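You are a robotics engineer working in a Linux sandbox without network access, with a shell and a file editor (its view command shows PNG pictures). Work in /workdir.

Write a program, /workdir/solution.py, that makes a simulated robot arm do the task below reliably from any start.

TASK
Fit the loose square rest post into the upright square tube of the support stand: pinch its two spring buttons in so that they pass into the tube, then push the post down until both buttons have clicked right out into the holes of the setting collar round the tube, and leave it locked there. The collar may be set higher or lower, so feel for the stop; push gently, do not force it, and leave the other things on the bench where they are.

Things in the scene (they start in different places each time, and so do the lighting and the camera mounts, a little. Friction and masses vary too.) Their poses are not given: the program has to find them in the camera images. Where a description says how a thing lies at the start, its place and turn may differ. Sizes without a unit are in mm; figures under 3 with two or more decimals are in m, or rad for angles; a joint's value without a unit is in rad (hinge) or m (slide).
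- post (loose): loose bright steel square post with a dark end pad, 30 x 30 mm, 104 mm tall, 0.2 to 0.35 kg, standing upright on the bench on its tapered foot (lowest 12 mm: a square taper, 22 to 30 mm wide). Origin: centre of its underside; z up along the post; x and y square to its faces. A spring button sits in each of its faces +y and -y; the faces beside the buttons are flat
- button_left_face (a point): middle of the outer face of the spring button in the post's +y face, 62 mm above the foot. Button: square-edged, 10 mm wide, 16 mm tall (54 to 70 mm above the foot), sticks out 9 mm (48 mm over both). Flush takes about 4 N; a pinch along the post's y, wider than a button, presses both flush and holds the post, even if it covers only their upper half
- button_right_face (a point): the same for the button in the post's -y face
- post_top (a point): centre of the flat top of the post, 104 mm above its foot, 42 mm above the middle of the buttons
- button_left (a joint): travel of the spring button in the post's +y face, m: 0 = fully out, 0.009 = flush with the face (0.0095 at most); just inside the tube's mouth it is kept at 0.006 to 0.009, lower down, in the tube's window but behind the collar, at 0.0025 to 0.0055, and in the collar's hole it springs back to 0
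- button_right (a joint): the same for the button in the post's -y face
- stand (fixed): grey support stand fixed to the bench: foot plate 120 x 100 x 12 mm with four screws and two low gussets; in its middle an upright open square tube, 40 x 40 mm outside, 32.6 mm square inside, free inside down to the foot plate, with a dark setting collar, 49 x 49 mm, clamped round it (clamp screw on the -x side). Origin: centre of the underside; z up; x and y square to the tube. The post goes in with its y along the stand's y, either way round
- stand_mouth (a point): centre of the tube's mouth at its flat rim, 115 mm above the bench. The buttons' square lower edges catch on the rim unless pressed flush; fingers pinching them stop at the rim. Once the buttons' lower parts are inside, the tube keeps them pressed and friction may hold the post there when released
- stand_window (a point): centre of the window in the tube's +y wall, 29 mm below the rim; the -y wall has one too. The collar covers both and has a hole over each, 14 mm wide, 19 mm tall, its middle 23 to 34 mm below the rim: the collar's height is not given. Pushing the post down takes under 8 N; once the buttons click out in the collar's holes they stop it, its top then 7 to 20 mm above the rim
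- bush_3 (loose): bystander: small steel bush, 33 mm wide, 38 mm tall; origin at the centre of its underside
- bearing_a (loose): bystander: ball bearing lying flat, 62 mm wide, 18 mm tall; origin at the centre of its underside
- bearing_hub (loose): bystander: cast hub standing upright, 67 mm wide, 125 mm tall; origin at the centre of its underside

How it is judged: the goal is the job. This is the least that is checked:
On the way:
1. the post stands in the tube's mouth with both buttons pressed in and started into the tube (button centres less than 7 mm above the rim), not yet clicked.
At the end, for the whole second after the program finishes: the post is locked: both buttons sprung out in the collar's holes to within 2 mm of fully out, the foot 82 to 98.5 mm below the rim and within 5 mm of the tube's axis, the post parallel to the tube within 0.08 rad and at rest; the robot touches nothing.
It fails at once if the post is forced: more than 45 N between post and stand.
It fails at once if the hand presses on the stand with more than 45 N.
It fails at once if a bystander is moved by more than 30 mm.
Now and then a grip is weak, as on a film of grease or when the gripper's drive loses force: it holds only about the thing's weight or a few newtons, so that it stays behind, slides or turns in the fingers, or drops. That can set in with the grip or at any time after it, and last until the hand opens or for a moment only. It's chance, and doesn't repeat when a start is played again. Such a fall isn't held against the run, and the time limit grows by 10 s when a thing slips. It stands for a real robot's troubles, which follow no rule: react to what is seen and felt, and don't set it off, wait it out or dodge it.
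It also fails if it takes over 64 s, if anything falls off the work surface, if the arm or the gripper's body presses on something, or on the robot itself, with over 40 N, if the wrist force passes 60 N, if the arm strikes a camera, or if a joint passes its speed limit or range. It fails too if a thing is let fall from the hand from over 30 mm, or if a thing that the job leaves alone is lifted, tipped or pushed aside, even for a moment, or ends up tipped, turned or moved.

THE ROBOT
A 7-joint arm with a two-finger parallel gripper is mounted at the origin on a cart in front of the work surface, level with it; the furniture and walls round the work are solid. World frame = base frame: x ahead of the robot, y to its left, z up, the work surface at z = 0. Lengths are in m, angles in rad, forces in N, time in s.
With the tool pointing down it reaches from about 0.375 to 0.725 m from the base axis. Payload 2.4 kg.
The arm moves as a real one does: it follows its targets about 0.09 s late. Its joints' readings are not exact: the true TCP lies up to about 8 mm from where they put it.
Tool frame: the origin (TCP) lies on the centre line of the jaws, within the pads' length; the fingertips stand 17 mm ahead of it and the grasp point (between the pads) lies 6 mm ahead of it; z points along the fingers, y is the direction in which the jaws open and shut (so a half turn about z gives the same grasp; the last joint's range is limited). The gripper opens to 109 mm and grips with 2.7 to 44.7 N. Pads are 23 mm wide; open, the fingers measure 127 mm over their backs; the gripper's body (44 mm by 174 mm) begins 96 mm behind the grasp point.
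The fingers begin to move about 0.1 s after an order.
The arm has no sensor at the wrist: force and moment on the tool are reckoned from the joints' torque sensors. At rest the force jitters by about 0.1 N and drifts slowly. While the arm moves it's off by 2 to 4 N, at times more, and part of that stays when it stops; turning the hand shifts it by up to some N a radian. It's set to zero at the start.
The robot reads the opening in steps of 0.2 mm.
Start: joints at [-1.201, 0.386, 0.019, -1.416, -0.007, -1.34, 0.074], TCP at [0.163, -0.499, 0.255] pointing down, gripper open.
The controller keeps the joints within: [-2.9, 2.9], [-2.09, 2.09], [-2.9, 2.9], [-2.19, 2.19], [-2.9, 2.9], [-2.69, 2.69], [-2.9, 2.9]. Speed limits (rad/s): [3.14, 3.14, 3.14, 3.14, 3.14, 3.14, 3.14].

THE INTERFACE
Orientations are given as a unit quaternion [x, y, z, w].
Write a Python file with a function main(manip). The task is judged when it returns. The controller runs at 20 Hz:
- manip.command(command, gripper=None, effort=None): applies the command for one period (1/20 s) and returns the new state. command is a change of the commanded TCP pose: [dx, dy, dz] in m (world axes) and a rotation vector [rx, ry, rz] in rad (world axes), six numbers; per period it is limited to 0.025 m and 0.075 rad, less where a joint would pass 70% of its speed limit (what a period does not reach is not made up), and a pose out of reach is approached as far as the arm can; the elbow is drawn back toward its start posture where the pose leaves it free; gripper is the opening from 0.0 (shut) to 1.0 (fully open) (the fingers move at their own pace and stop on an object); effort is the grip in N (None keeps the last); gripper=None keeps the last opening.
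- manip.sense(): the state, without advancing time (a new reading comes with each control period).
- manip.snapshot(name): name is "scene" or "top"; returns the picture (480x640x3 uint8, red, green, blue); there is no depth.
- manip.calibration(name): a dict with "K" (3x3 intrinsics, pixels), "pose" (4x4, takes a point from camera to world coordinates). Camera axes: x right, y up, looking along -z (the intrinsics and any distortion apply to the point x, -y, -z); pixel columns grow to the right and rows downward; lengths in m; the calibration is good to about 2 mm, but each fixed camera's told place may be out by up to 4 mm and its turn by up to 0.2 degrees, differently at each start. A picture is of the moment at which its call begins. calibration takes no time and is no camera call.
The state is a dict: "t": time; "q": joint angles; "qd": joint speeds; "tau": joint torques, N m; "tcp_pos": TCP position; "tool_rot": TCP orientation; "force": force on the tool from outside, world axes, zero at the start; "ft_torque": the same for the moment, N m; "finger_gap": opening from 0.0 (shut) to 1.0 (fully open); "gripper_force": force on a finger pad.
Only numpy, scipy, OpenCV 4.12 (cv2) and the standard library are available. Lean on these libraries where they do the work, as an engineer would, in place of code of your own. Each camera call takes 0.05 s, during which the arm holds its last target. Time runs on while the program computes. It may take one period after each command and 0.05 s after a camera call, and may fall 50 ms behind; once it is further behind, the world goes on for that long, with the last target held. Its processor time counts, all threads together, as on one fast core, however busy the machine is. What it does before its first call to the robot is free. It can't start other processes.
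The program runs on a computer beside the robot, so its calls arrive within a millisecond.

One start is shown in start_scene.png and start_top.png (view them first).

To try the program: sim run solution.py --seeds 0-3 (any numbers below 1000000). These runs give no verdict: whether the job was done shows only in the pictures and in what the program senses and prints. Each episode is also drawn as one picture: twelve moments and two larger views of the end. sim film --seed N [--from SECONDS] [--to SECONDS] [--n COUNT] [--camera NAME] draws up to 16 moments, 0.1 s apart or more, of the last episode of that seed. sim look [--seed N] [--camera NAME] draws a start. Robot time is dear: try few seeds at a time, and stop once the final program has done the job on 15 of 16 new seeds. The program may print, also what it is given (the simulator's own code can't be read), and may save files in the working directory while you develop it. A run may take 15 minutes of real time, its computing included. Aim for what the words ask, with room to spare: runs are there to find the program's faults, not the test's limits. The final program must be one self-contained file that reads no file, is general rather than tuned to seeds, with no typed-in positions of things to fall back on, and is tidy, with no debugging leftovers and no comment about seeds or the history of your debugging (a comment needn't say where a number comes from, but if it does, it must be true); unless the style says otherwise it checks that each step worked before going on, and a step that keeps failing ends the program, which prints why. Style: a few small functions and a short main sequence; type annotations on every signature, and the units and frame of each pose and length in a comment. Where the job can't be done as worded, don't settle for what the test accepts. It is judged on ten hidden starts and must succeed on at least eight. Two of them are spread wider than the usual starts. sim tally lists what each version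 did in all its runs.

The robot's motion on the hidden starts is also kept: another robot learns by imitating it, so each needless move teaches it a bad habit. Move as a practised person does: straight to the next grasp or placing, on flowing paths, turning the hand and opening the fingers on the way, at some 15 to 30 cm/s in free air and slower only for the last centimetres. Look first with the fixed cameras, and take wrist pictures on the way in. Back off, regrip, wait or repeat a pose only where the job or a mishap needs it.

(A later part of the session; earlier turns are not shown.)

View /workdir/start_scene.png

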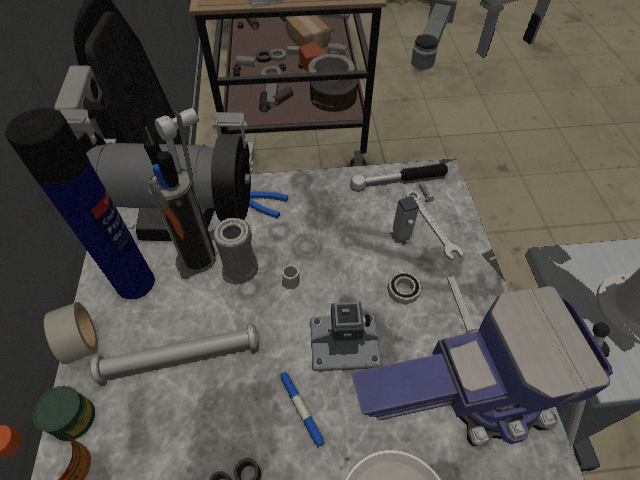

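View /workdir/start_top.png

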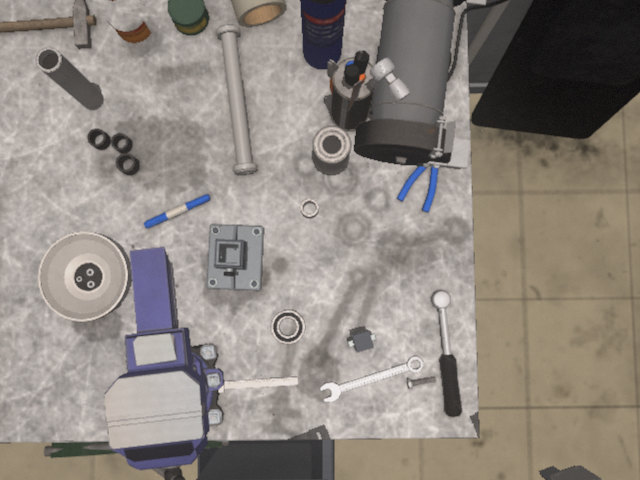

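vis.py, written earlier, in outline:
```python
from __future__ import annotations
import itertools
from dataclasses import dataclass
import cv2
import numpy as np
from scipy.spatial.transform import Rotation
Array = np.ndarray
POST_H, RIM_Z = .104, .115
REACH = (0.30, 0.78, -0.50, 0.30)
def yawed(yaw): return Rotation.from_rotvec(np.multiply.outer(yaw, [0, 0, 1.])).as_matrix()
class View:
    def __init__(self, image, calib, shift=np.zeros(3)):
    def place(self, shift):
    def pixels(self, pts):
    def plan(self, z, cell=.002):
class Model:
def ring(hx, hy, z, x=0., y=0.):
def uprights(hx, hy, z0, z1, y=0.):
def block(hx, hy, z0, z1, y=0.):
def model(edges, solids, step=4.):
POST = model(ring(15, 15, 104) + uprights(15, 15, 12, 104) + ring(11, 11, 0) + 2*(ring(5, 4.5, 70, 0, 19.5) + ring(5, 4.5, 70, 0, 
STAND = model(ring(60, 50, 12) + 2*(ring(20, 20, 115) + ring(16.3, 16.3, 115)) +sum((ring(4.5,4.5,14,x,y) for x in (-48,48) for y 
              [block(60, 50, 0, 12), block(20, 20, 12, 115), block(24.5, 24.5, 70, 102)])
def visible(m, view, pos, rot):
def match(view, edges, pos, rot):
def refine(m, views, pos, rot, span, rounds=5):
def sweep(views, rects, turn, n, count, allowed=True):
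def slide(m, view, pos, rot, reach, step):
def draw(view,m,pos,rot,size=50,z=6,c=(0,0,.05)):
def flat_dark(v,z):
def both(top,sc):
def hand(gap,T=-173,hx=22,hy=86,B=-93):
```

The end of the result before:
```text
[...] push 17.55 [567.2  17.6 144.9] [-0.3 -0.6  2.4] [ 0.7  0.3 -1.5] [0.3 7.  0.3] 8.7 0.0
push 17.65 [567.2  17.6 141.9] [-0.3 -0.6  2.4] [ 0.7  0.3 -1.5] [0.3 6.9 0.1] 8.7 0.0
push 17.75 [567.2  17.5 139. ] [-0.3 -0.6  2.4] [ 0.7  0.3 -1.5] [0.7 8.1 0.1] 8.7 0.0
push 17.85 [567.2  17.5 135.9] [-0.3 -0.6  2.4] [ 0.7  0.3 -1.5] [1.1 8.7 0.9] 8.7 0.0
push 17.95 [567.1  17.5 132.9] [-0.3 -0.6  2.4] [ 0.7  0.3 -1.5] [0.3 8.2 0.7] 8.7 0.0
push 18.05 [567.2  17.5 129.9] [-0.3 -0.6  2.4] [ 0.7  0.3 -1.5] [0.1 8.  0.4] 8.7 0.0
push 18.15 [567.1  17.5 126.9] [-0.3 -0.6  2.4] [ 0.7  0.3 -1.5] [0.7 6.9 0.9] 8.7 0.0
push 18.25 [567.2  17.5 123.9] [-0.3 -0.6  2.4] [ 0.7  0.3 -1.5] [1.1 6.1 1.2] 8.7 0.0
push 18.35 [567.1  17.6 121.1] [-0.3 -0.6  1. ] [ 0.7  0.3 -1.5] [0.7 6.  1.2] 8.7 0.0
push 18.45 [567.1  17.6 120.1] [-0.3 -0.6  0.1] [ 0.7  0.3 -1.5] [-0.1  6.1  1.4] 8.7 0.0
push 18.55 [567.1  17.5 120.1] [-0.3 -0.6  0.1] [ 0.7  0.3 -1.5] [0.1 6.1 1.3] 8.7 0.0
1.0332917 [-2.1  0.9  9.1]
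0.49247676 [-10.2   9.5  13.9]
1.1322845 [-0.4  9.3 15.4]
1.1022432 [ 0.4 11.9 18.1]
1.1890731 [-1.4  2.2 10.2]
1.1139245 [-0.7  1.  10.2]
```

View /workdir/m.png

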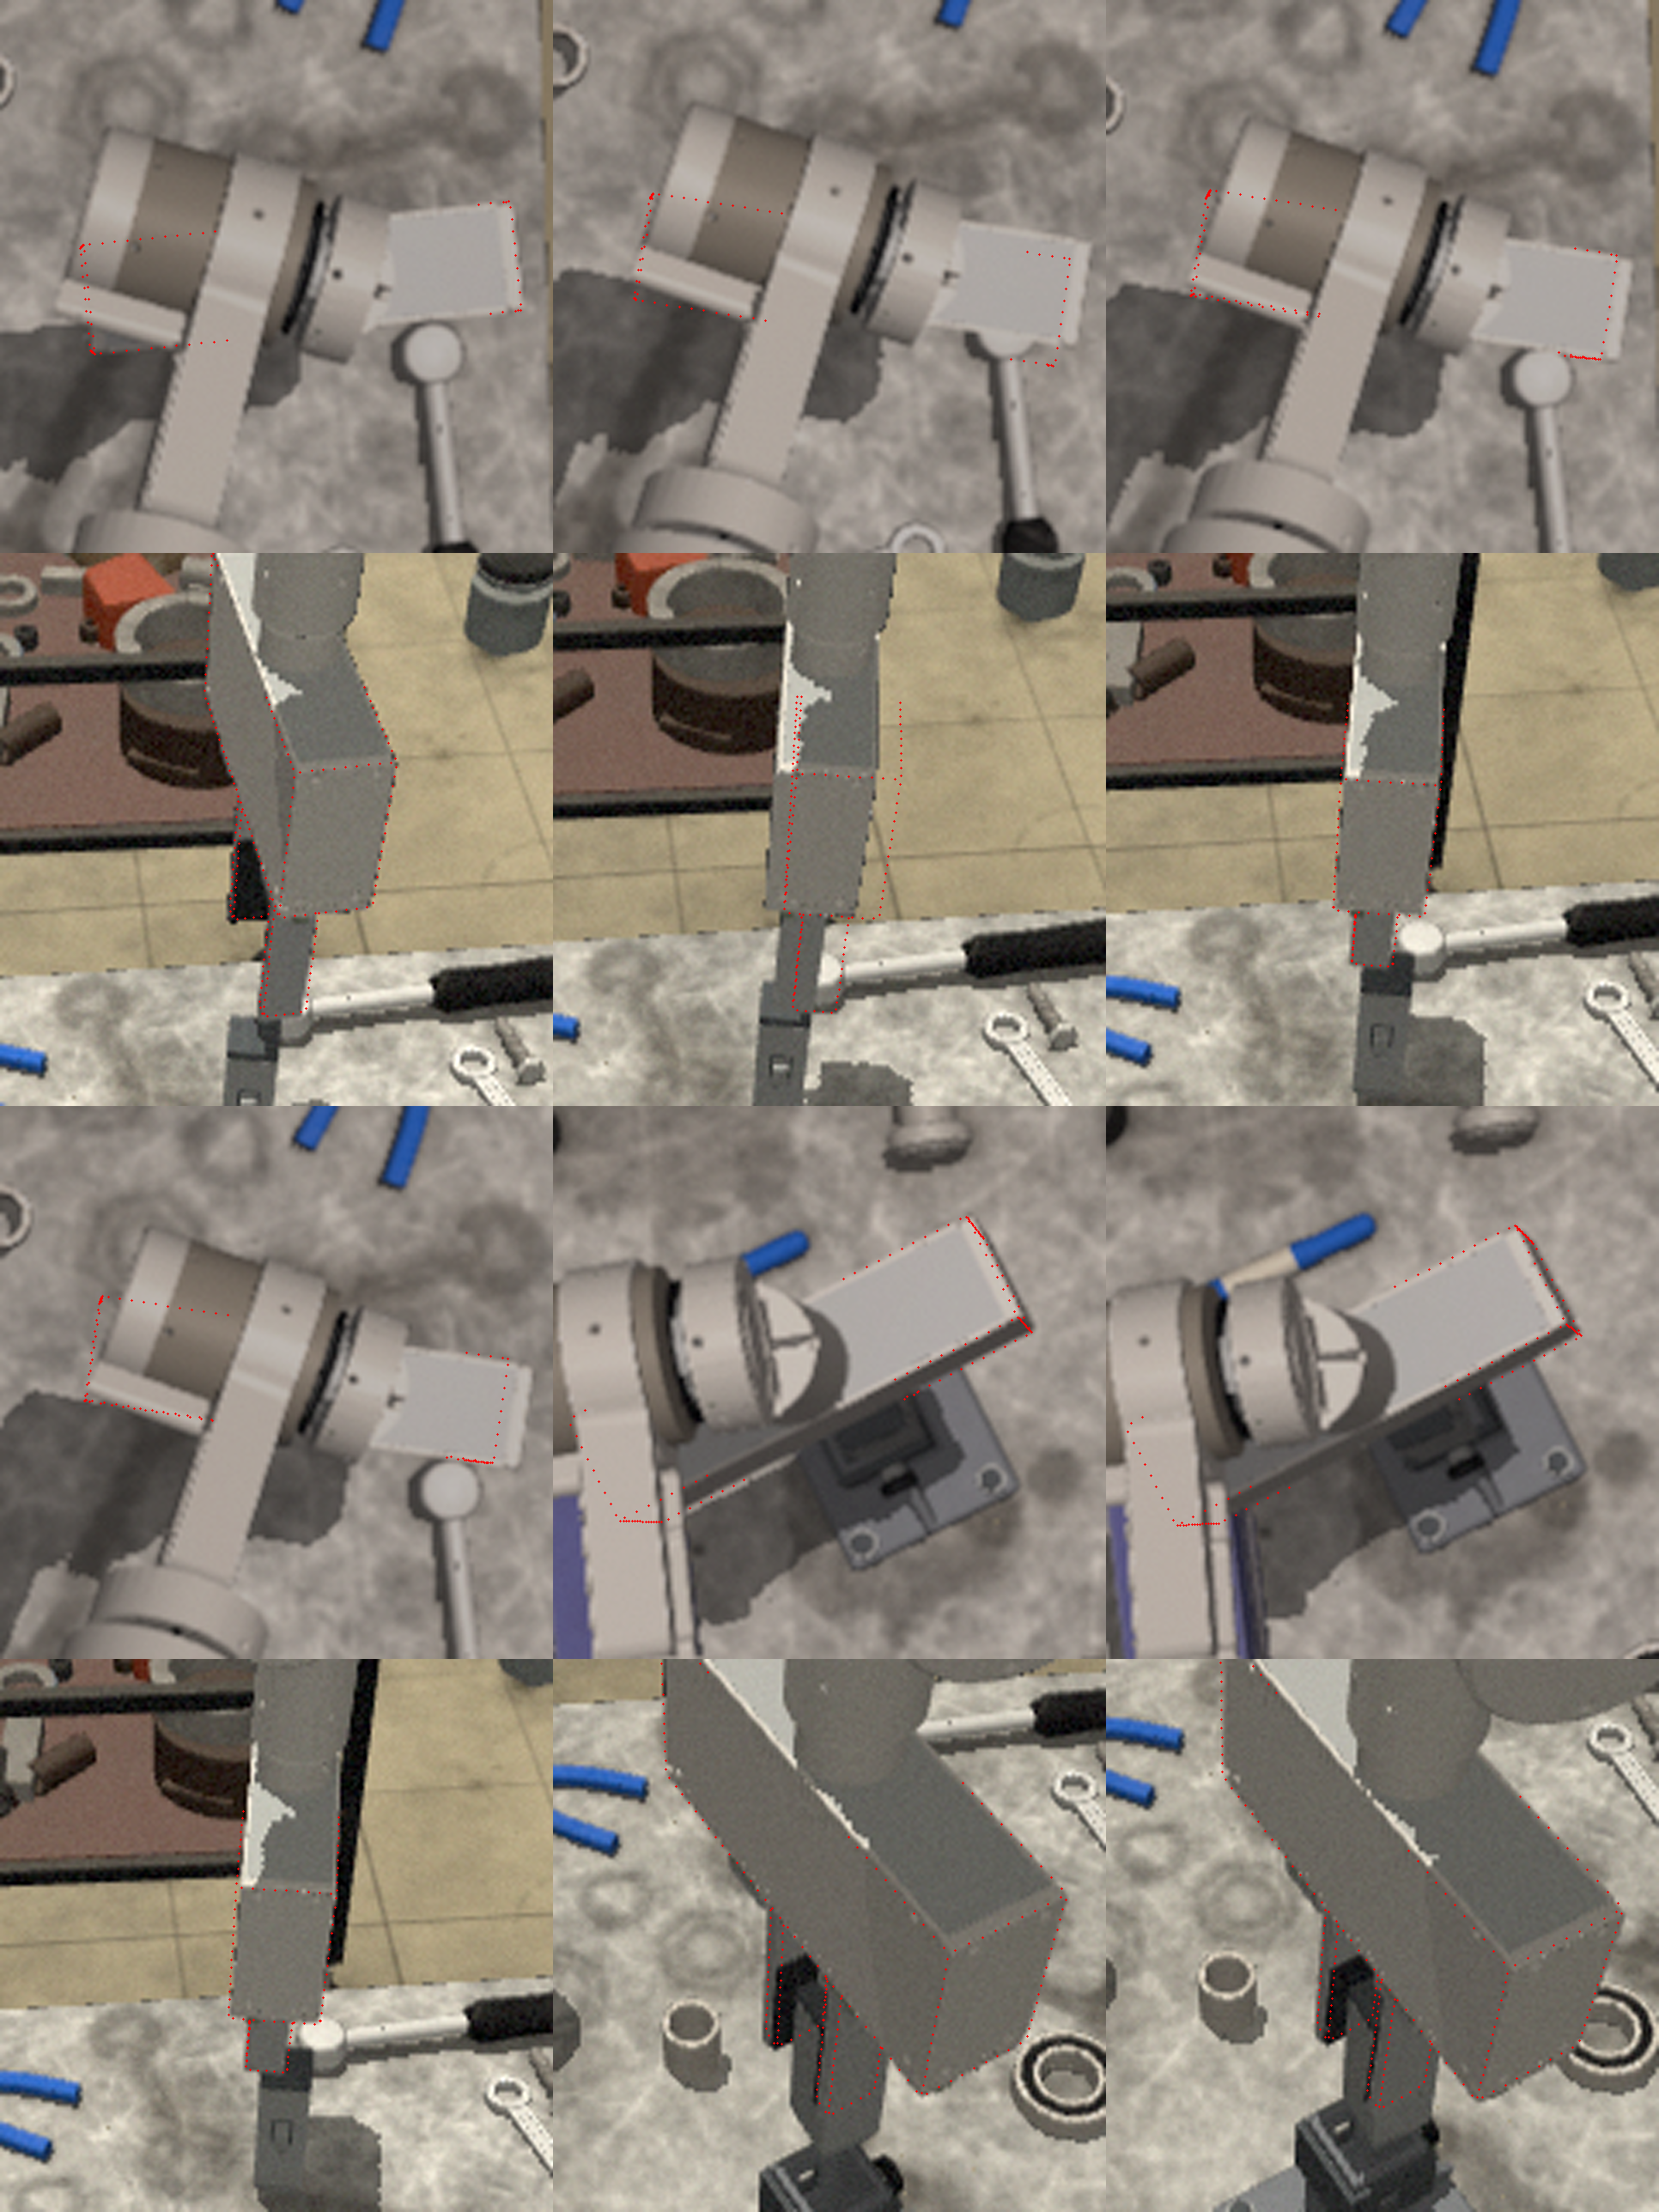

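```bash
cd /workdir; cat > t6.py <<'E'
from vis import *
import glob,pickle,sys
cal,log,shots,stand,post=pickle.load(open(sorted(glob.glob('data/p_*'))[-1],'rb'))
ims=[]
for k in(1,2,4,5,6):
    d=shots[k];st=d['s'];R=Rotation.from_quat(st['tool_rot']).as_matrix();m=hand(st['finger_gap']*.109,B=-90)
    v=View(d['scene'],cal['scene'],d['shift']);p=st['tcp_pos']+[-.0015,.001,.004]
    ims.append(np.vstack([draw(v,m,p,R,22,8,(0,0,.015)),draw(v,m,p,R,22,8,(0,-.08,-.09)),draw(v,m,p,R,22,8,(0,-.08,-.17)),draw(View(d['top'],cal['top']),m,p,R,22,8,(0,.08,-.17))]))
cv2.imwrite('m.png',np.hstack(ims))
E
python3 t6.py
```

View /workdir/m.png

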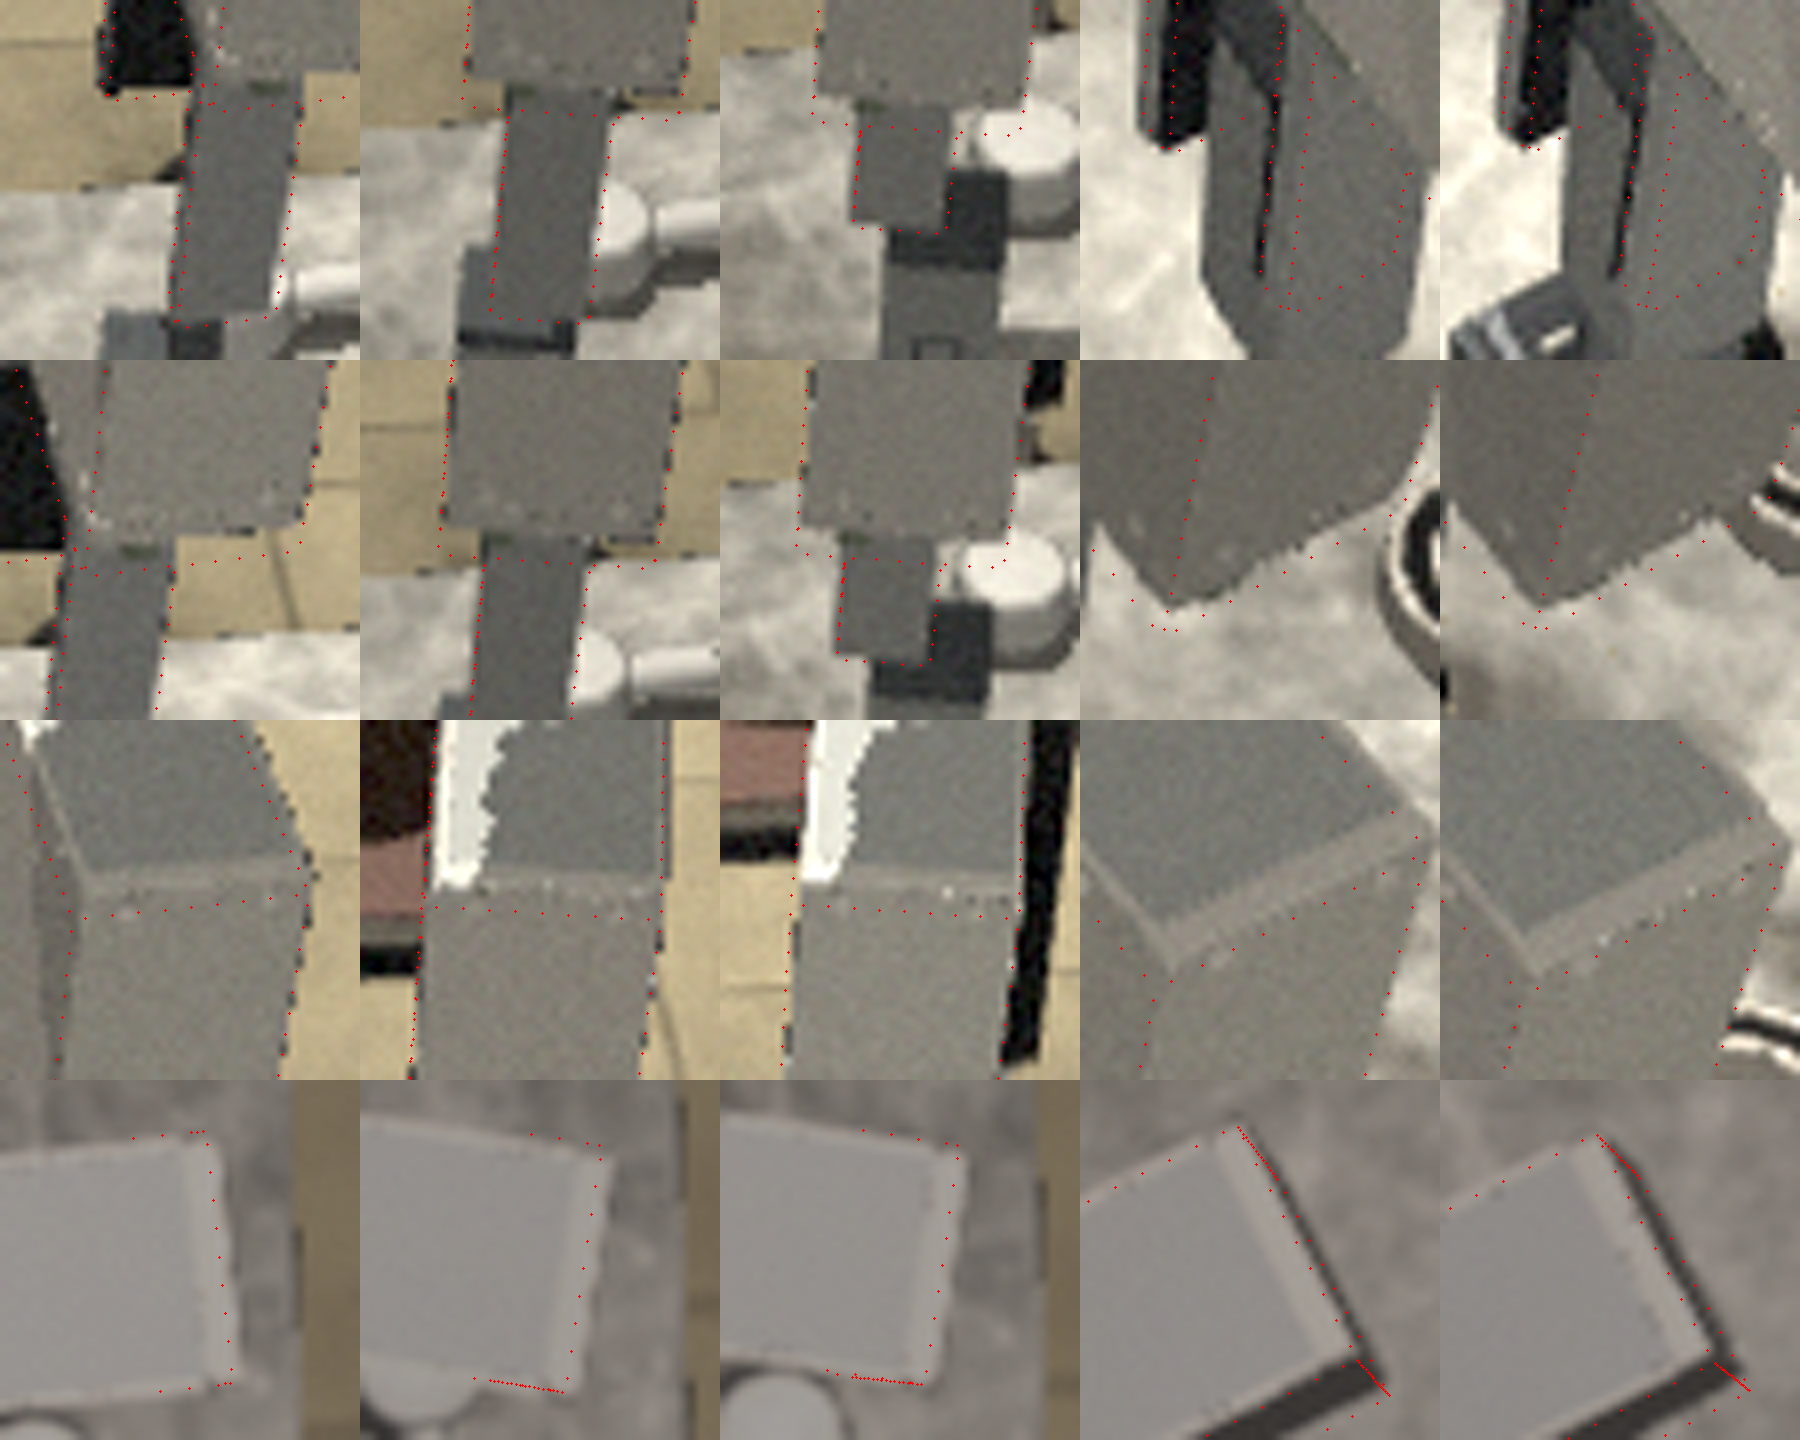

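```bash
cd /workdir; export OMP_NUM_THREADS=1; cat >> vis.py <<'E'

def hand(gap,T=-180,hx=21.5,hy=87,B=-96,c=4,ft=4.5):
    y=gap*500+4.5
    e=ring(hx,hy-c,T)+ring(hx,hy-c,B)+uprights(hx,hy,T+c,B-c)+ring(hx,hy,T+c)[::2]
    so=[block(hx,hy,T+c,B-c),block(hx,hy-c,T,B),block(28,28,-400,T)]
    for s in(-y,y):
        e+=ring(11.5,ft,17,0,s)*2+uprights(11.5,ft,-70,17,s); so.append(block(11.5,ft,B,17,s))
    return model(e,so,4)
def fit(s,z=None,**k):
    st,vs=s;R=Rotation.from_quat(st['tool_rot']).as_matrix();m=hand(st['finger_gap']*.109,**k);p=st['tcp_pos']
    a=m.edges[:,0]@R.T@yawed(np.arctan2(p[1],p[0]))
    free=Model(m.edges[((a[:,0]>.045)|(a[:,1]<-.05))&(a[:,2]>.09)],m.solids)
    seen=[visible(free,vs[0],p,R),visible(m,vs[1],p,R)]
    def best(offs,dec=1):
        sc=[match(v,e[::dec],offs,R[None]) for v,e in zip(vs,seen)];k=np.argmax(sc[0]*.7+sc[1]);return offs[k],(sc[0][k],sc[1][k])
    g=np.array(list(itertools.product(np.arange(-14,15,2.),np.arange(-14,15,2.),np.arange(-9,10,2.) if z is None else [z])))/1000
    q,sc=best(p+g,3)
    st_=np.array(list(itertools.product((0,-1,1),(0,-1,1),(0,-1,1) if z is None else [0])))
    for i in range(6): q,sc=best(q+st_*.0012*.7**i)
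    return np.array(sc),q,R,m
E
cat > t7.py <<'E'
from vis import *
import glob,pickle,sys,time
cal,log,shots,stand,post=pickle.load(open(sorted(glob.glob('data/p_*'))[0],'rb'))
S=[(d['s'],[View(d['top'],cal['top']),View(d['scene'],cal['scene'],d['shift'])]) for d in shots[1:]]
cal,log,shots=pickle.load(open('data/explore.pkl','rb'))
S0=[(d['s'],[View(d['top'],cal['top']),View(d['scene'],cal['scene'],[.0071,-.0018,0])]) for d in shots[1:]]
P=dict(T=-180,hx=21.5,hy=87,B=-96,c=4)
f=lambda P:np.mean([fit(s,4.2,**P)[0]@[.7,1] for s in S[:6]]+[fit(s,**P)[0]@[.7,1] for s in S0])
for it in range(2):
  for k,d in dict(T=1,B=1,hx=.5,hy=.5,c=.5).items():
    vals=P[k]+d*np.arange(-3,4);sc=[f({**P,k:v}) for v in vals];P[k]=float(vals[np.argmax(sc)]);print(k,vals,np.round(sc,3))
print(P)
for s in S+S0:
    t=time.process_time();sc,p,R,m=fit(s,**P);print(sc.round(2),((p-s[0]['tcp_pos'])*1e3).round(1),round(time.process_time()-t,3))
E
python3 t7.py
```

```text
Traceback (most recent call last):
  File "/workdir/t7.py", line 11, in <module>
    vals=P[k]+d*np.arange(-3,4);sc=[f({**P,k:v}) for v in vals];P[k]=float(vals[np.argmax(sc)]);print(k,vals,np.round(sc,3))
                                    ~^^^^^^^^^^^
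  File "/workdir/t7.py", line 8, in <lambda>
    f=lambda P:np.mean([fit(s,4.2,**P)[0]@[.7,1] for s in S[:6]]+[fit(s,**P)[0]@[.7,1] for s in S0])
                                                                  ~~~^^^^^^^
  File "/workdir/vis.py", line 176, in fit
    q,sc=best(p+g,3)
         ~~~~^^^^^^^
  File "/workdir/vis.py", line 174, in best
    sc=[match(v,e[::dec],offs,R[None]) for v,e in zip(vs,seen)];k=np.argmax(sc[0]*.7+sc[1]);return offs[k],(sc[0][k],sc[1][k])
        ~~~~~^^^^^^^^^^^^^^^^^^^^^^^^^
  File "/workdir/vis.py", line 76, in match
    gx, gy = (cv2.remap(s, at, None, cv2.INTER_CUBIC) for s in view.slopes)
    ^^^^^^
  File "/workdir/vis.py", line 76, in <genexpr>
    gx, gy = (cv2.remap(s, at, None, cv2.INTER_CUBIC) for s in view.slopes)
              ~~~~~~~~~^^^^^^^^^^^^^^^^^^^^^^^^^^^^^^
cv2.error: OpenCV(4.12.0) /io/opencv/modules/imgproc/src/imgwarp.cpp:1703: error: (-215:Assertion failed) !_map1.empty() in function 'remap'
```

```bash
cd /workdir; export OMP_NUM_THREADS=1; sed -i 's/block(28,28,-400,T)/block(28,28,-270,T)/' vis.py; python3 t7.py
```

```text
T [-183 -182 -181 -180 -179 -178 -177] [2.097 2.133 2.155 2.174 2.167 2.162 2.141]
B [-99 -98 -97 -96 -95 -94 -93] [2.137 2.151 2.167 2.174 2.174 2.172 2.168]
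hx [20.  20.5 21.  21.5 22.  22.5 23. ] [1.991 2.059 2.133 2.174 2.149 2.086 1.958]
hy [85.5 86.  86.5 87.  87.5 88.  88.5] [2.138 2.149 2.162 2.174 2.19  2.187 2.161]
c [2.5 3.  3.5 4.  4.5 5.  5.5] [2.255 2.245 2.221 2.19  2.147 2.127 2.099]
T [-183. -182. -181. -180. -179. -178. -177.] [2.197 2.212 2.244 2.255 2.262 2.263 2.259]
B [-98. -97. -96. -95. -94. -93. -92.] [2.257 2.267 2.268 2.263 2.25  2.233 2.219]
hx [20.  20.5 21.  21.5 22.  22.5 23. ] [2.053 2.145 2.225 2.268 2.253 2.175 2.06 ]
hy [86.  86.5 87.  87.5 88.  88.5 89. ] [2.254 2.257 2.263 2.268 2.265 2.241 2.206]
c [1.  1.5 2.  2.5 3.  3.5 4. ] [2.342 2.324 2.286 2.268 2.237 2.207 2.175]
{'T': -178.0, 'hx': 21.5, 'hy': 87.5, 'B': -96.0, 'c': 1.0}
[1.43 1.3 ] [-2.   1.4  5.4] 0.114
[1.07 1.23] [-1.6  1.7  9.7] 0.108
[1.25 1.49] [-0.9  2.8  7. ] 0.082
[1.43 1.56] [-1.5  1.4  6. ] 0.045
[1.85 1.14] [-1.4  1.4  5.3] 0.086
[1.84 1.06] [-1.   1.3  5.3] 0.099
[1.79 1.16] [-1.1  1.1  5.1] 0.082
[1.64 1.27] [-1.5  1.5  4.8] 0.077
[1.64 1.33] [ 2.8 -1.5  8.5] 0.067
[1.46 1.32] [ 3.4 -3.2  8. ] 0.068
[1.71 1.37] [ 3.6 -2.2  8.7] 0.084
[1.48 1.21] [ 3.3 -1.7  9.1] 0.075
[1.83 1.11] [ 4.9 -2.3  9.9] 0.067
```

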